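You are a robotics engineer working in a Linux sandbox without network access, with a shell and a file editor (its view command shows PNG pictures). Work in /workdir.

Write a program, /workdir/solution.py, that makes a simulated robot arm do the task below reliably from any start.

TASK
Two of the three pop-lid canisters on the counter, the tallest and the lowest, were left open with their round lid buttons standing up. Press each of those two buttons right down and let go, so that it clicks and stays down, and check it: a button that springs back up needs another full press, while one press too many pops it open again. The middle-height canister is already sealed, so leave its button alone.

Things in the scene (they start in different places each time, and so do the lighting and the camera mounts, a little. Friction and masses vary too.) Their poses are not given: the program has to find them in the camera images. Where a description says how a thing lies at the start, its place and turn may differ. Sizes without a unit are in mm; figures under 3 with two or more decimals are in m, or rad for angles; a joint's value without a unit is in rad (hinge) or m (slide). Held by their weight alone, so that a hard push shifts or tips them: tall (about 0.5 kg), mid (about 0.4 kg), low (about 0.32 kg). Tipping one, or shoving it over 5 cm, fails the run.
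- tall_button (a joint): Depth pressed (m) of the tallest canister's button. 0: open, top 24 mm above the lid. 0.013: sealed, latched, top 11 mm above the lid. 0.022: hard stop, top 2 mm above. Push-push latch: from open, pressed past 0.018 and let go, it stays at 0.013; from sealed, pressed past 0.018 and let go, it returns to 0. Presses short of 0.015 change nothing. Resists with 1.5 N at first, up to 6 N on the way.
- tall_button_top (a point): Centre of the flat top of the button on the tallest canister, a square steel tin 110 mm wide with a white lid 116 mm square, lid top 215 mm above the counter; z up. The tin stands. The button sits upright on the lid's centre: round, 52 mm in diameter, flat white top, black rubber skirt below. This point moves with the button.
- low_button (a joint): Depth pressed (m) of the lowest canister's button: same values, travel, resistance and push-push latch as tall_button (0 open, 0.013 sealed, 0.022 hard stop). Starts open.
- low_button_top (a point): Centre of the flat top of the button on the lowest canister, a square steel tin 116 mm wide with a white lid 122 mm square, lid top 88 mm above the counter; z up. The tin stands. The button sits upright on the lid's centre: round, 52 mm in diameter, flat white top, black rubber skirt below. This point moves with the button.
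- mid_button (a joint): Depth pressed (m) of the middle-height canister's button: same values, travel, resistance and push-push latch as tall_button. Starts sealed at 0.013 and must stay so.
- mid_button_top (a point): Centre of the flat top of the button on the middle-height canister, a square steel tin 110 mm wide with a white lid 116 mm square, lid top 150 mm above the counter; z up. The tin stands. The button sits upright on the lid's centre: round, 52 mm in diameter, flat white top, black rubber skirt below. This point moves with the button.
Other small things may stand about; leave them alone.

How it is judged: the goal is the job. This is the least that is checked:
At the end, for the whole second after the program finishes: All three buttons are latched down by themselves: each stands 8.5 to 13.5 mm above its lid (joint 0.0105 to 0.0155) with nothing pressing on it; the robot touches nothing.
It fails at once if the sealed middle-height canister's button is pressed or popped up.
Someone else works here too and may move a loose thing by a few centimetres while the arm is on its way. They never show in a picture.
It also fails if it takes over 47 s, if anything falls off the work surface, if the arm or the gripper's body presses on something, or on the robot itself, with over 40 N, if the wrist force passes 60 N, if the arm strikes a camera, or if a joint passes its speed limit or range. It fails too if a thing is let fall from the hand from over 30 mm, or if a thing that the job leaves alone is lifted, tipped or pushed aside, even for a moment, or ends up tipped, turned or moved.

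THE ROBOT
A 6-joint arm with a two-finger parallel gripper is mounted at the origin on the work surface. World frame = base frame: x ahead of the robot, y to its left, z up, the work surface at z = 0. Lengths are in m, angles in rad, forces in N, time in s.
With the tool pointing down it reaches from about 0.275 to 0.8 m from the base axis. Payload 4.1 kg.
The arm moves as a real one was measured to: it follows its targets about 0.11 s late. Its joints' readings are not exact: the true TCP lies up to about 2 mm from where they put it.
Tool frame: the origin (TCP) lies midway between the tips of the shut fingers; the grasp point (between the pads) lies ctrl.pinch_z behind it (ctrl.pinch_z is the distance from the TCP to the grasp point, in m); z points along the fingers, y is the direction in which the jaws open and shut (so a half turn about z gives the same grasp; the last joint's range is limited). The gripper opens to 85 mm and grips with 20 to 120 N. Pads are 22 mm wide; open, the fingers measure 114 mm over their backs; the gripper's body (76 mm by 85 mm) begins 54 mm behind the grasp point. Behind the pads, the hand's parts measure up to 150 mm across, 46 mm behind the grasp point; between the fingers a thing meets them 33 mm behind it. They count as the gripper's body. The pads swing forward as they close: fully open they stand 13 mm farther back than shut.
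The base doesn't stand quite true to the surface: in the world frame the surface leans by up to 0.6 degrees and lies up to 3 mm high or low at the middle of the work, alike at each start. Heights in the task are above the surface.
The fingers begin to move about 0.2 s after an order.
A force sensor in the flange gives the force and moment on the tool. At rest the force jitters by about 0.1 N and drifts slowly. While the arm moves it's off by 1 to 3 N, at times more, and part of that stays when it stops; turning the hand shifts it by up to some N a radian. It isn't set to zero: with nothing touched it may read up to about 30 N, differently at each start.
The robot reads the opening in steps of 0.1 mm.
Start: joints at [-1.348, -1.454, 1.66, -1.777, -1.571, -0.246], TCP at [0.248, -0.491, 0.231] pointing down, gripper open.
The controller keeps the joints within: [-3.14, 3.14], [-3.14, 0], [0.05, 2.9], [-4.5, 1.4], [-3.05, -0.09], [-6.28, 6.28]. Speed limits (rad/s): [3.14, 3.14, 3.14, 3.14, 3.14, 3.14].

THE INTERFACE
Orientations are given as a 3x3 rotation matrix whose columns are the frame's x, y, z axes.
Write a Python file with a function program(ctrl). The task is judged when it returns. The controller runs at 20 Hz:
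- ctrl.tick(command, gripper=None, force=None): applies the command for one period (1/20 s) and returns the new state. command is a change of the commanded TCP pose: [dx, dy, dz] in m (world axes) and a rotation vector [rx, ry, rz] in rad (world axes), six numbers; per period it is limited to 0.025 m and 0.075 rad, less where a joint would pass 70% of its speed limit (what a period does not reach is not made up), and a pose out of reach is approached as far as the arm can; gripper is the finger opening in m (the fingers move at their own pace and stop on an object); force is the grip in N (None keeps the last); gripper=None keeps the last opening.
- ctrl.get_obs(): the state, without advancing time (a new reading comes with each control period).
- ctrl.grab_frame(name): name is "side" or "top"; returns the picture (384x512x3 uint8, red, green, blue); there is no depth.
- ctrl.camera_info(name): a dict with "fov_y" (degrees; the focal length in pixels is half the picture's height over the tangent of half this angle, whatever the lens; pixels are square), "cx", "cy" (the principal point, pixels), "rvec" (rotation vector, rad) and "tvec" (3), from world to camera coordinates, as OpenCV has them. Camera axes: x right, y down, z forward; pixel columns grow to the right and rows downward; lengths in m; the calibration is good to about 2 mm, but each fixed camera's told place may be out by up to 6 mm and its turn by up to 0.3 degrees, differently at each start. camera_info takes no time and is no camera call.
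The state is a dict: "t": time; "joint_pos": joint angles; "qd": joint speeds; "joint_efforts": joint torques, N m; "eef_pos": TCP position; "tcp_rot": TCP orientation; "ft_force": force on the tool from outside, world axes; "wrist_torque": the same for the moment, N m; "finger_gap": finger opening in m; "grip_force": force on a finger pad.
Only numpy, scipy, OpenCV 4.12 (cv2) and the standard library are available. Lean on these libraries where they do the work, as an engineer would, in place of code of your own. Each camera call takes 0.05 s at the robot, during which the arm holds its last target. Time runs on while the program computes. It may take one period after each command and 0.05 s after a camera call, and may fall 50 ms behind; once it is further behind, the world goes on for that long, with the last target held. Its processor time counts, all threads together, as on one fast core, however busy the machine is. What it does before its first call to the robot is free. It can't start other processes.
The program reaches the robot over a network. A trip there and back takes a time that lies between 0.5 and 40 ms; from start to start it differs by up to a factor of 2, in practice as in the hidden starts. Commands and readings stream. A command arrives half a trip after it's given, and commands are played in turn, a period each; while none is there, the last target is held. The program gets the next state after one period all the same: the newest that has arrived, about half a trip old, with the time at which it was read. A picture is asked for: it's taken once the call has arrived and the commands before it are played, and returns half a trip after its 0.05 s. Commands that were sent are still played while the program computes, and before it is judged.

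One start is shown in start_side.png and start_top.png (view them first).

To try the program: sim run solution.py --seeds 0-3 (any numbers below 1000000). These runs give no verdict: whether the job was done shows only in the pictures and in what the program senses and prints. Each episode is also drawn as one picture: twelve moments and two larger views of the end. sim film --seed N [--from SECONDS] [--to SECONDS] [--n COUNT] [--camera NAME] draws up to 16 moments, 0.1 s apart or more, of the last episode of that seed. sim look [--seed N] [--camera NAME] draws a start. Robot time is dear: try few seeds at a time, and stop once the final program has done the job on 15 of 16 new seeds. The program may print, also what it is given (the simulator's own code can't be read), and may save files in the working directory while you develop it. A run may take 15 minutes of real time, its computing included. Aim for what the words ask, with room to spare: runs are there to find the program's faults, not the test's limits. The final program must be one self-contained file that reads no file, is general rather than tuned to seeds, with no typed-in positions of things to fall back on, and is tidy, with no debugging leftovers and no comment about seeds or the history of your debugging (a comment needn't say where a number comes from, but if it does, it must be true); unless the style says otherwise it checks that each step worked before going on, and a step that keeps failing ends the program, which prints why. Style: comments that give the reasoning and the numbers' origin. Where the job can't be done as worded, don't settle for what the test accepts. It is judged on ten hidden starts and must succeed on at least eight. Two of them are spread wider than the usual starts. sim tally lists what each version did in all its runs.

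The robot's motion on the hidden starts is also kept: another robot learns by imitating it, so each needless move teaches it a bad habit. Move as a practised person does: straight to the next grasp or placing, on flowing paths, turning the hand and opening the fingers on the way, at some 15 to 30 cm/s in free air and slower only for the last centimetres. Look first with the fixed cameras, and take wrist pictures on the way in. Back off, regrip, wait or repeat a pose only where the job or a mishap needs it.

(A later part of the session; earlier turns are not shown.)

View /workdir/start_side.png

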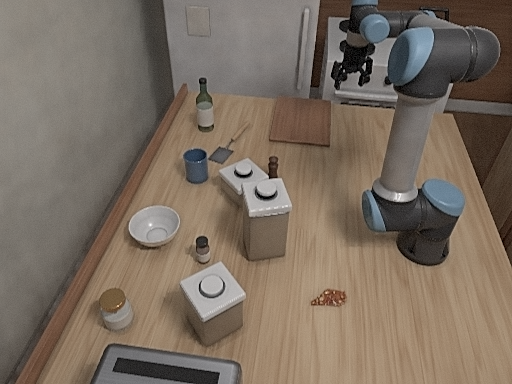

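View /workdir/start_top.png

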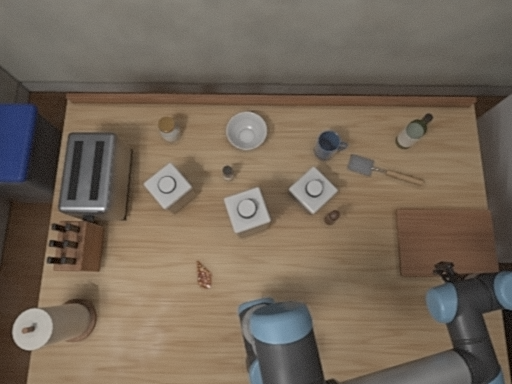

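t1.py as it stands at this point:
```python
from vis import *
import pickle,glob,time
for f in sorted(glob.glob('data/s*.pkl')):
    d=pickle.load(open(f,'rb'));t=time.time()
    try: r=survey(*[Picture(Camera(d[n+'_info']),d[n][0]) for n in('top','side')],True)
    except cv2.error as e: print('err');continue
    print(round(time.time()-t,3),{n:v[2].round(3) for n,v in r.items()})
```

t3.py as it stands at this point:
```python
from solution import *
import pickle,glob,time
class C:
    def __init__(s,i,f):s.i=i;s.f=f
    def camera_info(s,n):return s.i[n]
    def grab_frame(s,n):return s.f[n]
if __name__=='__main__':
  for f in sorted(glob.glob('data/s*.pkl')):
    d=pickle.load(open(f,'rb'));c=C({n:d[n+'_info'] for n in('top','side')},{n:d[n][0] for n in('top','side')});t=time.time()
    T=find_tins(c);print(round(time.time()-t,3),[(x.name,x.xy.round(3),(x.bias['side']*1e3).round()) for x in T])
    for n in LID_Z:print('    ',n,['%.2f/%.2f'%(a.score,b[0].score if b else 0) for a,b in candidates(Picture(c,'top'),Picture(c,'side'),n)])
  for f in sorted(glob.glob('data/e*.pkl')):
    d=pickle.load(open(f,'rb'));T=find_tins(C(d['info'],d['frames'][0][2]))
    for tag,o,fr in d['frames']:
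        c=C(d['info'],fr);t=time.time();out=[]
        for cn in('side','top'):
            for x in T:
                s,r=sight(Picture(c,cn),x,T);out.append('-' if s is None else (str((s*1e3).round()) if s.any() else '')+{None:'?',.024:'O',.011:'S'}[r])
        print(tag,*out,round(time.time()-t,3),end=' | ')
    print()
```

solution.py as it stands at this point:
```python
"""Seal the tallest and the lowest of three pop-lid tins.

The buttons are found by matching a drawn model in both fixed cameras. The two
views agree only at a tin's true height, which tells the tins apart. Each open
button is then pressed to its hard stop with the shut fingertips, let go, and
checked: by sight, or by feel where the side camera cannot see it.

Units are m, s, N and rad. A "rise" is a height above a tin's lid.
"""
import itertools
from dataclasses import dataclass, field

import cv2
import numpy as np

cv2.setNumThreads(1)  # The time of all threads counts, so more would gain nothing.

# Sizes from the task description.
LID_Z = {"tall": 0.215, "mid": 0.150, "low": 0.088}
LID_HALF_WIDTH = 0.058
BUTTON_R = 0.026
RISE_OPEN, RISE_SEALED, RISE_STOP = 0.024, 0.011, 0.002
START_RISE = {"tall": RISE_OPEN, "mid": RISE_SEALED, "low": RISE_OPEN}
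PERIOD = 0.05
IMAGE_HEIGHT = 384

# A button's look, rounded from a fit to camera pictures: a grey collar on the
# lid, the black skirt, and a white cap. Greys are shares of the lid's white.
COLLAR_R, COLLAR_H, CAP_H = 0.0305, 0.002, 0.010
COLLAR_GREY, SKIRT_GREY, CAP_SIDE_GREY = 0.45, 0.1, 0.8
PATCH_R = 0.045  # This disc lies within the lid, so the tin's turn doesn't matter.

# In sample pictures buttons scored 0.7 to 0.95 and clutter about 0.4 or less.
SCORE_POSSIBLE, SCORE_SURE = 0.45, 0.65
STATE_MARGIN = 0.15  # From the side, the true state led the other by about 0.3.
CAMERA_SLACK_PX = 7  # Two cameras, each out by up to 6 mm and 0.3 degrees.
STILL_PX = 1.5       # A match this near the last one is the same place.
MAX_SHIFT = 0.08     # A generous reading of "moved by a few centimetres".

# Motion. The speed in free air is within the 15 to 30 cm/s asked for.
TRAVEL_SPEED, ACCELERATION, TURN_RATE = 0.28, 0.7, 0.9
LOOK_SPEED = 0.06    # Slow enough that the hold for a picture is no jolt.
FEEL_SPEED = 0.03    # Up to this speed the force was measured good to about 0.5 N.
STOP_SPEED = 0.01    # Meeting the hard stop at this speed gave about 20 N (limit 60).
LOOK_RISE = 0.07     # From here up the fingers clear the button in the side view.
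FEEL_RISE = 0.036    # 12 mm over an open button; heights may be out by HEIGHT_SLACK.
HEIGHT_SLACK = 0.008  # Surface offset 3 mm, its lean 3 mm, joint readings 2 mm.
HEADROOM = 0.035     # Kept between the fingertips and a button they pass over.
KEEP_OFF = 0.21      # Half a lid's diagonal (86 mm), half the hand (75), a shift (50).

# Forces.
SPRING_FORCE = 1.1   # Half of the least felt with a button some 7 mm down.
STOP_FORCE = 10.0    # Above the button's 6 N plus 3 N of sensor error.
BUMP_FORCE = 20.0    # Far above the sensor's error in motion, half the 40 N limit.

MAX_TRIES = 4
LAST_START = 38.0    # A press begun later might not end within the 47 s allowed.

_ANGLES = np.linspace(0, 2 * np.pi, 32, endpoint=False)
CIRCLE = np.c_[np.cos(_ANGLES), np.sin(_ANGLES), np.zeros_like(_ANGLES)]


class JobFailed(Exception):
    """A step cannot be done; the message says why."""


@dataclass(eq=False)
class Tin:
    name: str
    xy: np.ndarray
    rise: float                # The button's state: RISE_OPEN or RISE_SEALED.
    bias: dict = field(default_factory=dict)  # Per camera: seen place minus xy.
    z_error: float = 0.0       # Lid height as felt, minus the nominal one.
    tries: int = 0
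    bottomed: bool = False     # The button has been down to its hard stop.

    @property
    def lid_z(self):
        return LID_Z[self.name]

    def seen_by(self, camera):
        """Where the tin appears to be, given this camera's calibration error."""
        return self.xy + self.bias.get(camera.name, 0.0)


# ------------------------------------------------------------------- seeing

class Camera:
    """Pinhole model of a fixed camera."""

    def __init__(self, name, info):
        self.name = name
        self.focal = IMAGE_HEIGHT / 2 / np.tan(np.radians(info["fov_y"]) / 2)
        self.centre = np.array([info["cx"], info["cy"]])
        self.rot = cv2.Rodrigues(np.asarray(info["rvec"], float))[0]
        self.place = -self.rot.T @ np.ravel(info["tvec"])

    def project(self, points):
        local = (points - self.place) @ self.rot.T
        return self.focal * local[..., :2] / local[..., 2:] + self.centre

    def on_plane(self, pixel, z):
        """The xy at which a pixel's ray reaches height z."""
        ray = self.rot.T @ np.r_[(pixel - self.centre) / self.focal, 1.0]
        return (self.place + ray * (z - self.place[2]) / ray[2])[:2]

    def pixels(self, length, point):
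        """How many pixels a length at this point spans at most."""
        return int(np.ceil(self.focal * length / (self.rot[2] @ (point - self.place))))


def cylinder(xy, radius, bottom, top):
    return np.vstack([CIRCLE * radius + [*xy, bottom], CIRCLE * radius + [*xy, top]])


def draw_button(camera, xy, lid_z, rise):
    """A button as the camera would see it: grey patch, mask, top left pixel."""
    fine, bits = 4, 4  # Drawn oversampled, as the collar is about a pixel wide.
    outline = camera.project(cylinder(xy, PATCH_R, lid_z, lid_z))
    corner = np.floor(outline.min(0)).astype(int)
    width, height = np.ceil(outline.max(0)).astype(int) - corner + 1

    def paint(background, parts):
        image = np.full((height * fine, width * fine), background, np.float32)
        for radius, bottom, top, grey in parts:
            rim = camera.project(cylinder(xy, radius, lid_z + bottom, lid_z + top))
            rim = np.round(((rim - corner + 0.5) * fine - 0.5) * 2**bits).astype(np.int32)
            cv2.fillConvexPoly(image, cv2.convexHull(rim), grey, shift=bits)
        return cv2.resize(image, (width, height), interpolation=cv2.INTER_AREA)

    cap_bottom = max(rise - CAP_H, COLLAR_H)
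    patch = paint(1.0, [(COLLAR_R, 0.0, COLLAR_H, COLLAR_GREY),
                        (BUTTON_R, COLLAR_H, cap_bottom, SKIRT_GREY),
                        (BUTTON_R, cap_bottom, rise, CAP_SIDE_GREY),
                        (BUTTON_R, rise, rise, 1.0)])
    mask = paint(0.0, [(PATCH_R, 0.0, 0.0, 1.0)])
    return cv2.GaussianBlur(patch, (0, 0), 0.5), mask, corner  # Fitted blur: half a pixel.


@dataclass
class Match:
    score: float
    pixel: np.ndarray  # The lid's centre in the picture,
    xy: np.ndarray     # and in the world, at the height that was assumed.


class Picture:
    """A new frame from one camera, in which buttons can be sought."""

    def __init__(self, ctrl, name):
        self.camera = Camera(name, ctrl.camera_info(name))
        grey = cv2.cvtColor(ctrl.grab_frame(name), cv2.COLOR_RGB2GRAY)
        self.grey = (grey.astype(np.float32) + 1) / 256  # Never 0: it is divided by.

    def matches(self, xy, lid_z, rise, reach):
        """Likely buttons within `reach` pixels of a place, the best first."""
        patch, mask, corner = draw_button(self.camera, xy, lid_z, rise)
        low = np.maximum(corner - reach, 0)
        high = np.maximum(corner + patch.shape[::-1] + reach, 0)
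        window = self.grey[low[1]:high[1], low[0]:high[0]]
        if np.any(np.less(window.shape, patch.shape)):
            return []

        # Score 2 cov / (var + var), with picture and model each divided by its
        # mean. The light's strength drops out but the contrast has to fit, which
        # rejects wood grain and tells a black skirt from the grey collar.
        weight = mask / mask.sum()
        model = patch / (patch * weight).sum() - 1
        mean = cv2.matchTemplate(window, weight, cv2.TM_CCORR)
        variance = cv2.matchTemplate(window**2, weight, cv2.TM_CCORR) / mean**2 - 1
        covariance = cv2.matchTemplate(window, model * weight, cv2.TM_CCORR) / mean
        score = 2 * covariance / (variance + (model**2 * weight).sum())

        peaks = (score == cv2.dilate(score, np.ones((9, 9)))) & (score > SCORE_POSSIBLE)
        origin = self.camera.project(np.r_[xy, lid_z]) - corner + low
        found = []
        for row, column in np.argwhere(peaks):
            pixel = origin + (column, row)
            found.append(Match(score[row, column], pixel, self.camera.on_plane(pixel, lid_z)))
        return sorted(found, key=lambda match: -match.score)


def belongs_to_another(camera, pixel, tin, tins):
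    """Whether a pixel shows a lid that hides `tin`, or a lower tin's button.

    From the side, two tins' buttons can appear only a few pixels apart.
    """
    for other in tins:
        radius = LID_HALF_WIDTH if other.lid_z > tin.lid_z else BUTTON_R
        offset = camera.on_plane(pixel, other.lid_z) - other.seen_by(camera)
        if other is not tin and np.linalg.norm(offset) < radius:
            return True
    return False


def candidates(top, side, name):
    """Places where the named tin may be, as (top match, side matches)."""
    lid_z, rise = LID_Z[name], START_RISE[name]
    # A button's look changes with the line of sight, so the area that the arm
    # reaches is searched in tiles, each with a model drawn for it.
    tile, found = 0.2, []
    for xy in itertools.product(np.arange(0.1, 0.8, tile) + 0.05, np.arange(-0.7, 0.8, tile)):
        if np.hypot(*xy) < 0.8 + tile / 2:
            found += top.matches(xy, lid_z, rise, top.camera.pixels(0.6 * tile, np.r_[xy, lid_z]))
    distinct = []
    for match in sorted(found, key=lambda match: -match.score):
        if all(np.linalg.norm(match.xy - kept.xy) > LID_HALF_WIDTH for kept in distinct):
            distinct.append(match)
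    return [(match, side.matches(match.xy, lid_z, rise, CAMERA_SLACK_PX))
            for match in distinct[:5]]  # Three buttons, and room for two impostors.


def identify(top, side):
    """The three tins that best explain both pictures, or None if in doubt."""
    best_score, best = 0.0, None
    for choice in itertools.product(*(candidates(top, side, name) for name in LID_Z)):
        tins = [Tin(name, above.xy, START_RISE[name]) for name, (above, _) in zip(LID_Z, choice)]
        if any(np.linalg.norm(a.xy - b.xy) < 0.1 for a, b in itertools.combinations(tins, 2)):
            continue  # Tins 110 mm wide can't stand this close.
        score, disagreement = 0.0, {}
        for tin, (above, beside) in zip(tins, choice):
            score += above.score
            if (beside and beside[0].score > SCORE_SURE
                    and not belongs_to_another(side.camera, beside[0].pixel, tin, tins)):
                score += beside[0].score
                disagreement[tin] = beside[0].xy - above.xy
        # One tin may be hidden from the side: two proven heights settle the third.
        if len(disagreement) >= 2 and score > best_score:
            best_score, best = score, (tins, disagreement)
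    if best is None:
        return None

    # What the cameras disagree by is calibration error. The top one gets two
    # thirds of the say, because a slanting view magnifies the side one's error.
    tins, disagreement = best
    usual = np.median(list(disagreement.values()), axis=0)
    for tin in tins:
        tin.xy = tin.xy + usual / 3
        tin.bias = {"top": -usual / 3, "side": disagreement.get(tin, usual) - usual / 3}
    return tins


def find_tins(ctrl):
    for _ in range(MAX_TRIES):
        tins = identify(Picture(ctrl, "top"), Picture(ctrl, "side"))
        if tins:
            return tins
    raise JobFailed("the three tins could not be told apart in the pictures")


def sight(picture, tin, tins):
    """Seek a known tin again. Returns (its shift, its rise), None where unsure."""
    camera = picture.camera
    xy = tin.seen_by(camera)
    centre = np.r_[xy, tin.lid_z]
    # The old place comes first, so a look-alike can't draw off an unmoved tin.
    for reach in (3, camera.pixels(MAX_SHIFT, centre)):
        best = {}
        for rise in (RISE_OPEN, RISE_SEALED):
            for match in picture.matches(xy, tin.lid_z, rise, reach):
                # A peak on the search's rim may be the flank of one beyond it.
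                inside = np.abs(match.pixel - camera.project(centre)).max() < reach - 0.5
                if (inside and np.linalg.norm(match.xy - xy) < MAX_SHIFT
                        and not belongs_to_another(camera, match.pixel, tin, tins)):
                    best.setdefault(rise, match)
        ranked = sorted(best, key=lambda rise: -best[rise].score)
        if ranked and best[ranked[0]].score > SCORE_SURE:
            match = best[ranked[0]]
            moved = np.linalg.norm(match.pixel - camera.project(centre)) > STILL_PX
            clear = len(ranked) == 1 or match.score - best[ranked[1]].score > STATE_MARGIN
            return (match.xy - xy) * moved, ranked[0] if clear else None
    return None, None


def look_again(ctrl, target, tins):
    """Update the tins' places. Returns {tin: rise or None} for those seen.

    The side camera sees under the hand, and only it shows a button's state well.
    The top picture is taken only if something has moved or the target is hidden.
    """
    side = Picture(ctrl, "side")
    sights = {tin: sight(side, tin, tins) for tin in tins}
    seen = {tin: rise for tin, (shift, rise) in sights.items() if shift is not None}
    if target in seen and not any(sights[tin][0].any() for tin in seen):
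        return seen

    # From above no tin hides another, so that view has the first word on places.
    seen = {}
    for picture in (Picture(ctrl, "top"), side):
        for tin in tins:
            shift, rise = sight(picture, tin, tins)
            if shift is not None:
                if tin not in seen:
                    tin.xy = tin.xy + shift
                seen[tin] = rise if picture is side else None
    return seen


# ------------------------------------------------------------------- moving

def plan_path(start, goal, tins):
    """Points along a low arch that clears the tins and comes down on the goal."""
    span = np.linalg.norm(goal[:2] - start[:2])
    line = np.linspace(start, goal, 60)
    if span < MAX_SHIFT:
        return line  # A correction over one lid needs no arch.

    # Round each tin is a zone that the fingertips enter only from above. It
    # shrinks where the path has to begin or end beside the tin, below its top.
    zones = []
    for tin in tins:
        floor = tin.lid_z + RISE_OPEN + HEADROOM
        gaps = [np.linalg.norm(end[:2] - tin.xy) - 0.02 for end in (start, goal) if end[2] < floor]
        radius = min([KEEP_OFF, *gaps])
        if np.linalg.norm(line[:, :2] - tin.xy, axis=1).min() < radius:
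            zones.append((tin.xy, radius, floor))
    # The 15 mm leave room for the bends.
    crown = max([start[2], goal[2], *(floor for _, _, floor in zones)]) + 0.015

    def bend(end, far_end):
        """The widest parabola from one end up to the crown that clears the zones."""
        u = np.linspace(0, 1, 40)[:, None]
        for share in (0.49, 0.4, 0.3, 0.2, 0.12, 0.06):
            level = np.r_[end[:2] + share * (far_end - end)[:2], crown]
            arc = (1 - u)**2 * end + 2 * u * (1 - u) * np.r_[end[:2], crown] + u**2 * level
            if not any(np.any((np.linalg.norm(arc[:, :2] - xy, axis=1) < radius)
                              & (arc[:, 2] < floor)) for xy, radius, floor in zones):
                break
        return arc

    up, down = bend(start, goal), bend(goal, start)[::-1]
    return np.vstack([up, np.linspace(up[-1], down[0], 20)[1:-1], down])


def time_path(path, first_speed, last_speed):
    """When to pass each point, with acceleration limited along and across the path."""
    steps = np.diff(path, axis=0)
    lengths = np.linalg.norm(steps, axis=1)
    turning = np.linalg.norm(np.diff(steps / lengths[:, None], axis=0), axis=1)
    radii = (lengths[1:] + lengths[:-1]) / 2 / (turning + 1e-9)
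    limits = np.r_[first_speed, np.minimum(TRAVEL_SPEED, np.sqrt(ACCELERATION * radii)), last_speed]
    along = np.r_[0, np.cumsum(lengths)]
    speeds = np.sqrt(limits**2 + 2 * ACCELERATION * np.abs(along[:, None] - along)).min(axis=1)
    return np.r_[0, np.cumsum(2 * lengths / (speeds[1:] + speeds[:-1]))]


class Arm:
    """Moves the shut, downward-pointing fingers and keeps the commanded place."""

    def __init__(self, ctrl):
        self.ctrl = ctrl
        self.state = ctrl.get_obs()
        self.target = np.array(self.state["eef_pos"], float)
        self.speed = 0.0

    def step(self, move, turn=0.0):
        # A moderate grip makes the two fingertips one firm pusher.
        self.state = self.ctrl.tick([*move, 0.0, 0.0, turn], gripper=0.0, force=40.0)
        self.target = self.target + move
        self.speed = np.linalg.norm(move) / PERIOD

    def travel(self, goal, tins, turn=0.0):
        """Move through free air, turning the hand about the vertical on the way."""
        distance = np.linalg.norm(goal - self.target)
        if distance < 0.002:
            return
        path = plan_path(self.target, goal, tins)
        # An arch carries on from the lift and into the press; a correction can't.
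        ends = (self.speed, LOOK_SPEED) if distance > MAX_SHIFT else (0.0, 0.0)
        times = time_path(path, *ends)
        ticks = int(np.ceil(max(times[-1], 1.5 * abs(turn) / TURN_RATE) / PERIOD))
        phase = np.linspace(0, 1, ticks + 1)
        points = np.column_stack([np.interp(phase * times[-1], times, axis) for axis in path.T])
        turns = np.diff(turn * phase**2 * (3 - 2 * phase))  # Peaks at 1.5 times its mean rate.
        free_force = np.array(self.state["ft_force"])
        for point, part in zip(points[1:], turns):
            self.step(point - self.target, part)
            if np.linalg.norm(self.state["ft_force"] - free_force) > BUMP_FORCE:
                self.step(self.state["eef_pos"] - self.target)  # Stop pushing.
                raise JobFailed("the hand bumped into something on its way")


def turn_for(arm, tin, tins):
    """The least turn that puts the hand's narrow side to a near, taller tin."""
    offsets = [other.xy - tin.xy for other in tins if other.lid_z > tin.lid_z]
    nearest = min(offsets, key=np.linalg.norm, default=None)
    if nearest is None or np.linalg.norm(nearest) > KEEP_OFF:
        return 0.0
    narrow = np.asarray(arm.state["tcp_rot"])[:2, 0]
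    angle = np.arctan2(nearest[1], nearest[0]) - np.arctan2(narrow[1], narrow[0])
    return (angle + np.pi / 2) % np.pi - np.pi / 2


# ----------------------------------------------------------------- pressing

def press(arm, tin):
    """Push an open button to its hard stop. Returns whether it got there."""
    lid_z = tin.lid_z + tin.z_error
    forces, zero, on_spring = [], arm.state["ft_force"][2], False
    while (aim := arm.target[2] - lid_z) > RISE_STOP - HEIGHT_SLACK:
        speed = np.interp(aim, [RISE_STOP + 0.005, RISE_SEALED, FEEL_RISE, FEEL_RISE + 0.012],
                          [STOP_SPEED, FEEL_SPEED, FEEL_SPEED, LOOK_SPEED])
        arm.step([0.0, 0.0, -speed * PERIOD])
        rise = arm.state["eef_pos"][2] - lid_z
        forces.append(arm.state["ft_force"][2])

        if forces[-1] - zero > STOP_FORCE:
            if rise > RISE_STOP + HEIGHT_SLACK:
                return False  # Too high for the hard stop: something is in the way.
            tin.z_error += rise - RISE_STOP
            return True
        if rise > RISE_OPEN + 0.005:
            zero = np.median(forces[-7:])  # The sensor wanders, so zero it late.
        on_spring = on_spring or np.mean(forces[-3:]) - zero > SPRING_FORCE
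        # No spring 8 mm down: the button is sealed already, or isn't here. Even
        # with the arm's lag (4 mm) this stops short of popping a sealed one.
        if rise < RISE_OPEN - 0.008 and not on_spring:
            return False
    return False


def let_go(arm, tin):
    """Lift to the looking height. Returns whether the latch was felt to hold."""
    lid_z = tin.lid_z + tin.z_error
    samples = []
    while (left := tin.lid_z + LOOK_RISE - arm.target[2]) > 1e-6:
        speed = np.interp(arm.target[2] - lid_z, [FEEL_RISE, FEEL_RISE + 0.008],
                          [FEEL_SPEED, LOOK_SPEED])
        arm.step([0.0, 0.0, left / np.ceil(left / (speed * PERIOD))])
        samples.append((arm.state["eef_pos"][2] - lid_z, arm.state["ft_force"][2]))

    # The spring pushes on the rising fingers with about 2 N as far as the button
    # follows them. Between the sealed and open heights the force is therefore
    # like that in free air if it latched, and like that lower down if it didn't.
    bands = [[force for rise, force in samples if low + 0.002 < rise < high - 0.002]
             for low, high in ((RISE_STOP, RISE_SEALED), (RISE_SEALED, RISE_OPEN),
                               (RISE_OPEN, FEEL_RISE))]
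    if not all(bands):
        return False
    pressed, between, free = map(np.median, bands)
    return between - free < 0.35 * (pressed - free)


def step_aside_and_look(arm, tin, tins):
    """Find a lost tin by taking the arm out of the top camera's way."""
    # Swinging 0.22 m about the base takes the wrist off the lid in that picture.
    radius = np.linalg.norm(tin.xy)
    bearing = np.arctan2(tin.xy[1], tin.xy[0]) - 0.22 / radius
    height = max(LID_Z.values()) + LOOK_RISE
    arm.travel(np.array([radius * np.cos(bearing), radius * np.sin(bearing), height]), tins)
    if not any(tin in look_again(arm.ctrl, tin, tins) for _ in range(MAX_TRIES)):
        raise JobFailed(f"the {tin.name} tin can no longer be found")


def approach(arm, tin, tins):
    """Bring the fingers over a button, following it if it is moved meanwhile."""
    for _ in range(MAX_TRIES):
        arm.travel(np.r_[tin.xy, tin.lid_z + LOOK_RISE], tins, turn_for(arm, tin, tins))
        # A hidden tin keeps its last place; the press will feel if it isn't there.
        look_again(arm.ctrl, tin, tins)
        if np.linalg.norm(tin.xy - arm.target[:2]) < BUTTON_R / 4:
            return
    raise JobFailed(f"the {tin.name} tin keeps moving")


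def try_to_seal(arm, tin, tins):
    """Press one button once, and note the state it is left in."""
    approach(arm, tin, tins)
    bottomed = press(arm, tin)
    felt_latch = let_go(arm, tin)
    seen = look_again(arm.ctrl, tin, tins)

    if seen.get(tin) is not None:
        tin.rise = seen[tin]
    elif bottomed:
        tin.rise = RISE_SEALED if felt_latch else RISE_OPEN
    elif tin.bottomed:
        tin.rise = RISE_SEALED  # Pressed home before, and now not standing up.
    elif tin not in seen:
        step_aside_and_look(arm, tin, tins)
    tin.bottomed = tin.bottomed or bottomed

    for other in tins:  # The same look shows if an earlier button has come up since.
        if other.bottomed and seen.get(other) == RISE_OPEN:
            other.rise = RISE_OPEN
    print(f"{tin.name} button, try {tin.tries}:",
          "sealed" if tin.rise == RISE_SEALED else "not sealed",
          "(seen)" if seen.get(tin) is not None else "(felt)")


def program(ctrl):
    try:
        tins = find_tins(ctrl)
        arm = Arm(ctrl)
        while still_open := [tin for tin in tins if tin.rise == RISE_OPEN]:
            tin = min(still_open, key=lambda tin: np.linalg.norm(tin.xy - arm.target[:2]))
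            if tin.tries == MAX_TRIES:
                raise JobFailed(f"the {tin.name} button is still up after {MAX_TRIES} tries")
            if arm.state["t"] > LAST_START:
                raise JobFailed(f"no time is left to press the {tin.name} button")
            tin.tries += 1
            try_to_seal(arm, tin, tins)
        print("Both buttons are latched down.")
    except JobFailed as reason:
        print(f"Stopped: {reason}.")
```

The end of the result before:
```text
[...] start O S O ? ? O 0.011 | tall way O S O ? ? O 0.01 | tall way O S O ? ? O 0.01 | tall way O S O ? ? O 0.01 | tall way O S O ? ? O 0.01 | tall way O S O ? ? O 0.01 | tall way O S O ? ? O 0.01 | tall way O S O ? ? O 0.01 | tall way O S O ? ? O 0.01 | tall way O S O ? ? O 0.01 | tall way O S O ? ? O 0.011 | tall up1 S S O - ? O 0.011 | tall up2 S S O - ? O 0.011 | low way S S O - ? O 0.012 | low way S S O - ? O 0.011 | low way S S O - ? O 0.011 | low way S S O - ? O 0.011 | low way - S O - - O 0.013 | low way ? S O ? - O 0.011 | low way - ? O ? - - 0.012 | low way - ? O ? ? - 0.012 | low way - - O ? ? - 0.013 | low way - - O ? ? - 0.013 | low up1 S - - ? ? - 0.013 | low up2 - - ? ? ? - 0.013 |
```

```bash
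cd /workdir; python3 - <<'E'
s=open('solution.py').read()
s=s.replace('''        grey = cv2.cvtColor(ctrl.grab_frame(name), cv2.COLOR_RGB2GRAY)
''','''        frame = ctrl.grab_frame(name)
        saturation = cv2.cvtColor(cv2.blur(frame, (3, 3)), cv2.COLOR_RGB2HSV)[..., 1]
        self.colourless = (saturation < LID_SATURATION).astype(np.float32)
        grey = cv2.cvtColor(frame, cv2.COLOR_RGB2GRAY)
''')
s=s.replace('''        window = self.grey[low[1]:high[1], low[0]:high[0]]
''','''        area = np.s_[low[1]:high[1], low[0]:high[0]]
        window = self.grey[area]
''')
s=s.replace('''(model**2 * weight).sum())

''','''(model**2 * weight).sum())
        score *= cv2.matchTemplate(self.colourless[area], weight, cv2.TM_CCORR)
        contrast = covariance / (model**2 * weight).sum()

''')
s=s.replace('''    score: float
''','''    score: float
    contrast: float    # 1 if the dark parts are as dark as the model's.
''')
s=s.replace('''Match(score[row, column], pixel, self''','''Match(score[row, column], contrast[row, column],
                               pixel, self''')
s=s.replace('''CAMERA_SLACK_PX = 7''','''LID_SATURATION = 60
CAMERA_SLACK_PX = 7''')
open('solution.py','w').write(s)
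E
cat > t4.py <<'E'
from t3 import *
for f in sorted(glob.glob('data/s*.pkl')):
    d=pickle.load(open(f,'rb'));c=C({n:d[n+'_info'] for n in('top','side')},{n:d[n][0] for n in('top','side')})
    T=find_tins(c);o=[]
    for cn in('top','side'):
        p=Picture(c,cn);S=cv2.cvtColor(cv2.blur(c.f[cn],(3,3)),cv2.COLOR_RGB2HSV)[...,1]
        for x in T:
            u,v=p.camera.project(np.r_[x.xy,x.lid_z]).astype(int);o.append(int(np.percentile(S[v-8:v+8,u-12:u+12],90)))
        o.append('wood%d'%np.median(S[150:300,150:400]))
    print(o,[['%.2f'%m.contrast for m in p.matches(x.seen_by(p.camera),x.lid_z,.024,3)] for x in T],['%.2f'%a.score for a,b in candidates(Picture(c,'top'),p,'low')])
for f in sorted(glob.glob('data/e*.pkl')):
    d=pickle.load(open(f,'rb'));T=find_tins(C(d['info'],d['frames'][0][2]))
    for x in T:
        o=[]
        for tag,_,fr in d['frames']:
            p=Picture(C(d['info'],fr),'side');m=p.matches(x.seen_by(p.camera),x.lid_z,.024,3);o.append(('%.2f'%m[0].contrast if m else '-')+('' if sight(p,x,T)[0] is not None else 'x'))
        print(x.name,*o)
E
python3 t4.py
```

```text
[13, 12, 13, 'wood83', 16, 10, 17, 'wood76'] [['0.96'], ['0.49'], ['0.97']] ['0.88', '0.72', '0.64', '0.48']
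[8, 8, 9, 'wood91', 27, 8, 7, 'wood81'] [['0.99'], ['0.40'], ['0.98']] ['0.84', '0.80', '0.72', '0.47']
[9, 8, 7, 'wood84', 13, 12, 27, 'wood80'] [['0.94'], ['0.38'], ['0.99']] ['0.84', '0.74', '0.64', '0.51']
[16, 16, 17, 'wood89', 14, 12, 15, 'wood80'] [['0.98'], ['0.54'], ['1.01']] ['0.86', '0.76', '0.72', '0.48']
[8, 8, 11, 'wood87', 30, 14, 43, 'wood79'] [['0.96'], ['0.62'], ['0.92']] ['0.87', '0.76', '0.65', '0.52']
[12, 14, 12, 'wood81', 14, 16, 13, 'wood78'] [['1.04'], ['0.59'], ['1.01']] ['0.73', '0.71', '0.64', '0.51']
[4, 3, 3, 'wood86', 10, 5, 15, 'wood80'] [['1.06'], ['0.53'], ['0.97']] ['0.88', '0.87', '0.78', '0.53']
[4, 4, 4, 'wood77', 5, 12, 6, 'wood72'] [['0.95'], ['0.37'], ['0.98']] ['0.84', '0.70', '0.67', '0.46']
tall 0.96 0.96 0.97 0.96 0.96 0.96 0.96 0.97 0.96 0.96 0.96 0.96 0.96 0.96 0.96 0.97 0.97 0.96 0.96 0.95 0.96 0.96 0.96 0.33 0.35
mid 0.49 0.49 0.49 0.49 0.49 0.49 0.49 0.49 0.49 0.49 0.49 0.49 0.49 0.49 0.49 0.50 0.49 0.49 0.49 0.49 0.49 0.49 0.49 0.49 0.49
low 0.97 0.97 0.97 0.97 0.97 0.97 0.97 0.98 0.97 0.98 0.96 0.39 0.39 0.40 0.40 0.40 0.39 0.40 0.40 0.41 0.41 0.41 0.42 0.44 0.41
tall 0.94 0.94 0.94 0.94 0.94 0.94 0.94 0.93 0.94 0.93 0.93 0.93 0.94 0.93 0.93 0.93 0.93 0.93 0.92 0.92 0.92 0.92 0.92 -x 0.44
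mid 0.38 0.38 0.38 0.38 0.38 0.38 0.38 0.38 0.38 0.38 0.38 0.38 0.38 0.38 0.38 0.38 0.37 0.37 0.36 -x -x -x -x -x -x
low 0.99 0.99 0.99 0.99 0.99 0.99 0.99 1.00 1.00 0.99 0.99 0.33 0.36 0.36 0.35 0.36 0.36 0.35 0.35 0.35 0.35 0.36 0.37 -x 0.38
tall 0.97 0.97 0.97 0.97 0.97 0.97 0.97 0.97 0.97 0.97 0.97 0.97 0.97 0.97 0.97 0.97 0.95 0.96 0.95 0.96 0.96 0.96 0.96 0.34 0.39
mid 0.54 0.54 0.54 0.54 0.54 0.54 0.54 0.54 0.54 0.54 0.54 0.54 0.53 0.54 0.54 0.54 0.54 0.54 0.54 0.54 0.54 0.54 0.53 0.53 0.53
low 1.01 1.01 1.01 1.02 1.02 1.03 1.03 1.06 1.05 1.06 1.06 0.44x 0.49 0.49 0.50 0.45 0.43 0.41 0.39 0.37 0.36 0.36 0.36 -x 0.36
tall 0.98 0.98 0.97 0.98 0.98 0.98 0.97 0.98 0.98 0.98 0.97 0.31 0.31 0.31 0.31 0.32 0.30 -x 0.42 -x -x -x -x 0.28 -x
mid 0.40 0.42 0.42 0.42 0.41 0.41 0.40 0.40 0.41 0.41 0.40 0.40 0.40 0.40 0.40 0.40 0.40 0.41 0.39 0.51 0.51 -x -x -x -x
low 0.98 1.01 1.01 1.01 1.01 1.01 1.01 1.01 1.01 1.01 1.01 1.01 1.01 1.01 1.01 1.01 1.01 1.01 1.00 1.01 1.01 1.00 0.97 0.43x 0.53
```

```bash
cd /workdir; python3 - <<'E'
s=open('solution.py').read()
s=s.replace('''clutter about 0.4 or less''','''clutter 0.55 or less''')
s=s.replace('''STATE_MARGIN = 0.15  # From the side, the true state led the other by about 0.3.
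LID_SATURATION = 60
''','''# Seen from the side, open buttons had 0.92 to 1.06 of the open model's contrast
# and sealed ones, which show no skirt, 0.62 or less.
CONTRAST_SEALED, CONTRAST_OPEN = 0.68, 0.8
LID_SATURATION = 60  # Of 255. Lids measured up to about 45, the counter over 70.
''')
a=s.index('        ranked = sorted(best');b=s.index('# ------------------------------------------------------------------- moving')
s=s[:a]+'''        match = max(best.values(), key=lambda match: match.score, default=None)
        if match and match.score > SCORE_SURE:
            moved = np.linalg.norm(match.pixel - camera.project(centre)) > STILL_PX
            skirt = best[RISE_OPEN].contrast if RISE_OPEN in best else 0.0
            rise = (RISE_OPEN if skirt > CONTRAST_OPEN else
                    RISE_SEALED if skirt < CONTRAST_SEALED else None)
            return (match.xy - xy) * moved, rise
    return None, None


def look_again(ctrl, target, tins):
    """Update the tins' places. Returns {tin: rise or None} for those seen.

    The side camera sees under the hand, and only it shows a button's state well.
    The top picture is taken only if something has moved or the target is hidden.
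    """
    side = Picture(ctrl, "side")
    sights = {tin: sight(side, tin, tins) for tin in tins}
    visible = [tin for tin in tins if sights[tin][0] is not None]
    seen = {tin: sights[tin][1] for tin in visible if not sights[tin][0].any()}
    if target in seen and len(seen) == len(visible):
        return seen

    # From above no tin hides another, so that view has the first word on shifts.
    for picture in (Picture(ctrl, "top"), side):
        for tin in tins:
            shift, rise = sight(picture, tin, tins)
            if shift is not None:
                if tin not in seen:
                    tin.xy = tin.xy + shift
                seen[tin] = rise if picture is side else None
    return seen


'''+s[b:]
open('solution.py','w').write(s)
E
cat > wrap.py <<'E'

import pickle,time
_program=program;_look=look_again;_press=press;_let=let_go;_find=find_tins
class Rec:
    def __init__(s,c):s.c=c;s.log=[];s.frames=[]
    def __getattr__(s,n):return getattr(s.c,n)
    def tick(s,cmd,**k):o=s.c.tick(cmd,**k);s.log.append((np.array(cmd),o));return o
    def grab_frame(s,n):f=s.c.grab_frame(n);s.frames.append((n,s.c.get_obs(),f));return f
def find_tins(c):
    T=_find(c);print([(t.name,t.xy.round(3).tolist()) for t in T]);return T
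def look_again(c,t,T):
    old=[x.xy for x in T];r=_look(c,t,T)
    print('  look %.1f'%c.get_obs()['t'],t.name,{k.name:v for k,v in r.items()},*['MOVED %s %s'%(x.name,((x.xy-o)*1e3).round()) for x,o in zip(T,old) if (x.xy!=o).any()]);return r
def let_go(a,t):
    r=_let(a,t);print('  felt',r,'zerr %.1f'%(t.z_error*1e3));return r
def program(c):
    r=Rec(c);_program(r)
    pickle.dump(dict(log=r.log,frames=r.frames,info={n:c.camera_info(n) for n in('top','side')}),open('data/r%d.pkl'%time.time_ns(),'wb'))
E
cat solution.py wrap.py > dev.py; sim run dev.py --seeds 10-17
```

```text
seed 10: ran (13.22 s, 0.06 s of it while the program computed)
  peaks (forces smoothed over 0.04 s; joint_speed as a share of its limit): {'wrist_N': 20.17, 'joint_speed': 0.22}
  printed:
    [('tall', [0.429, -0.22]), ('mid', [0.572, 0.215]), ('low', [0.493, 0.015])]
      look 2.0 tall {'tall': 0.024, 'mid': 0.011, 'low': None}
      felt True zerr 1.9
      look 6.1 tall {'tall': 0.011, 'mid': 0.011, 'low': None}
    tall button, try 1: sealed (seen)
      look 7.8 low {'mid': 0.011, 'low': None}
      felt True zerr 1.1
      look 11.9 low {'mid': 0.011, 'low': 0.011}
    low button, try 1: sealed (seen)
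    Both buttons are latched down.
seed 11: ran (13.8 s, 0.06 s of it while the program computed)
  peaks (forces smoothed over 0.04 s; joint_speed as a share of its limit): {'wrist_N': 18.72, 'joint_speed': 0.2}
  printed:
    [('tall', [0.576, -0.224]), ('mid', [0.581, 0.321]), ('low', [0.578, 0.068])]
      look 2.3 tall {'tall': 0.024, 'mid': 0.011, 'low': 0.024}
      felt True zerr 1.5
      look 6.4 tall {'tall': 0.011, 'mid': 0.011, 'low': 0.024}
    tall button, try 1: sealed (seen)
      look 8.2 low {'mid': 0.011, 'low': 0.024}
      felt True zerr 0.6
      look 12.5 low {'mid': 0.011, 'low': 0.011}
    low button, try 1: sealed (seen)
    Both buttons are latched down.
seed 12: ran (15.57 s, 0.06 s of it while the program computed)
  peaks (forces smoothed over 0.04 s; joint_speed as a share of its limit): {'wrist_N': 16.91, 'joint_speed': 0.17}
  printed:
    [('tall', [0.565, 0.389]), ('mid', [0.534, 0.039]), ('low', [0.655, -0.146])]
      look 2.8 low {'tall': 0.024, 'low': 0.024, 'mid': 0.011}
      felt True zerr 1.1
      look 7.1 low {'tall': 0.024, 'low': 0.011, 'mid': 0.011}
    low button, try 1: sealed (seen)
      look 9.8 tall {'tall': 0.024, 'mid': 0.011, 'low': None}
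      felt True zerr -0.4
      look 14.2 tall {'mid': 0.011, 'low': None, 'tall': None} MOVED tall [-1.  5.]
    tall button, try 1: sealed (felt)
    Both buttons are latched down.
seed 13: ran (14.67 s, 0.06 s of it while the program computed)
  peaks (forces smoothed over 0.04 s; joint_speed as a share of its limit): {'wrist_N': 15.83, 'joint_speed': 0.17}
  printed:
    [('tall', [0.499, 0.302]), ('mid', [0.536, 0.038]), ('low', [0.569, -0.242])]
      look 2.3 low {'tall': 0.024, 'mid': 0.011, 'low': 0.024}
      felt True zerr 1.7
      look 6.4 low {'tall': 0.024, 'mid': 0.011, 'low': 0.011}
    low button, try 1: sealed (seen)
      look 9.0 tall {'tall': 0.024}
      felt True zerr -0.0
      look 13.3 tall {'tall': 0.011}
    tall button, try 1: sealed (seen)
    Both buttons are latched down.
seed 14: ran (13.81 s, 0.05 s of it while the program computed)
  peaks (forces smoothed over 0.04 s; joint_speed as a share of its limit): {'wrist_N': 16.37, 'joint_speed': 0.19}
  printed:
    [('tall', [0.52, 0.074]), ('mid', [0.458, 0.352]), ('low', [0.585, -0.18])]
      look 2.5 low {'tall': 0.024, 'mid': None, 'low': 0.024}
      felt True zerr 1.4
      look 6.6 low {'tall': 0.024, 'mid': None, 'low': 0.011}
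    low button, try 1: sealed (seen)
      look 8.3 tall {'tall': 0.024, 'mid': None}
      felt True zerr 0.8
      look 12.5 tall {'tall': 0.011, 'mid': None}
    tall button, try 1: sealed (seen)
    Both buttons are latched down.
seed 15: ran (13.26 s, 0.06 s of it while the program computed)
  peaks (forces smoothed over 0.04 s; joint_speed as a share of its limit): {'wrist_N': 18.56, 'joint_speed': 0.23}
  printed:
    [('tall', [0.442, -0.22]), ('mid', [0.411, 0.363]), ('low', [0.45, 0.018])]
      look 2.0 tall {'tall': 0.024, 'mid': None, 'low': 0.024}
      felt True zerr 1.9
      look 6.1 tall {'tall': 0.011, 'mid': None, 'low': 0.024}
    tall button, try 1: sealed (seen)
      look 7.8 low {'mid': None, 'low': 0.024}
      felt True zerr 1.2
      look 11.9 low {'mid': None, 'low': 0.011}
    low button, try 1: sealed (seen)
    Both buttons are latched down.
seed 16: ran (15.12 s, 0.05 s of it while the program computed)
  peaks (forces smoothed over 0.04 s; joint_speed as a share of its limit): {'wrist_N': 16.45, 'joint_speed': 0.16}
  printed:
    [('tall', [0.553, 0.33]), ('mid', [0.577, 0.006]), ('low', [0.685, -0.215])]
      look 2.6 low {'tall': 0.024, 'mid': 0.011, 'low': 0.024}
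      felt True zerr 1.3
      look 6.8 low {'tall': 0.024, 'mid': 0.011, 'low': 0.011}
    low button, try 1: sealed (seen)
      look 9.5 tall {'tall': 0.024}
      felt True zerr -0.2
      look 13.8 tall {'tall': None}
    tall button, try 1: sealed (felt)
    Both buttons are latched down.
seed 17: ran (13.6 s, 0.06 s of it while the program computed)
  peaks (forces smoothed over 0.04 s; joint_speed as a share of its limit): {'wrist_N': 17.95, 'joint_speed': 0.22}
  printed:
    [('tall', [0.417, -0.093]), ('mid', [0.557, -0.37]), ('low', [0.471, 0.145])]
      look 2.3 tall {'tall': 0.024, 'mid': 0.011, 'low': 0.024}
      felt True zerr 1.6
      look 6.4 tall {'tall': 0.011, 'mid': 0.011, 'low': 0.024}
    tall button, try 1: sealed (seen)
      look 8.1 low {'low': 0.024}
      felt True zerr 0.7
      look 12.3 low {'low': 0.011}
    low button, try 1: sealed (seen)
    Both buttons are latched down.
seed 10 drawn, picture: /workdir/pics/film_20_10.png
seed 11 drawn, picture: /workdir/pics/film_20_11.png
seed 12 drawn, picture: /workdir/pics/film_20_12.png
seed 13 drawn, picture: /workdir/pics/film_20_13.png
seed 14 drawn, picture: /workdir/pics/film_20_14.png
seed 15 drawn, picture: /workdir/pics/film_20_15.png
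seed 16 drawn, picture: /workdir/pics/film_20_16.png
seed 17 drawn, picture: /workdir/pics/film_20_17.png
8 run
```

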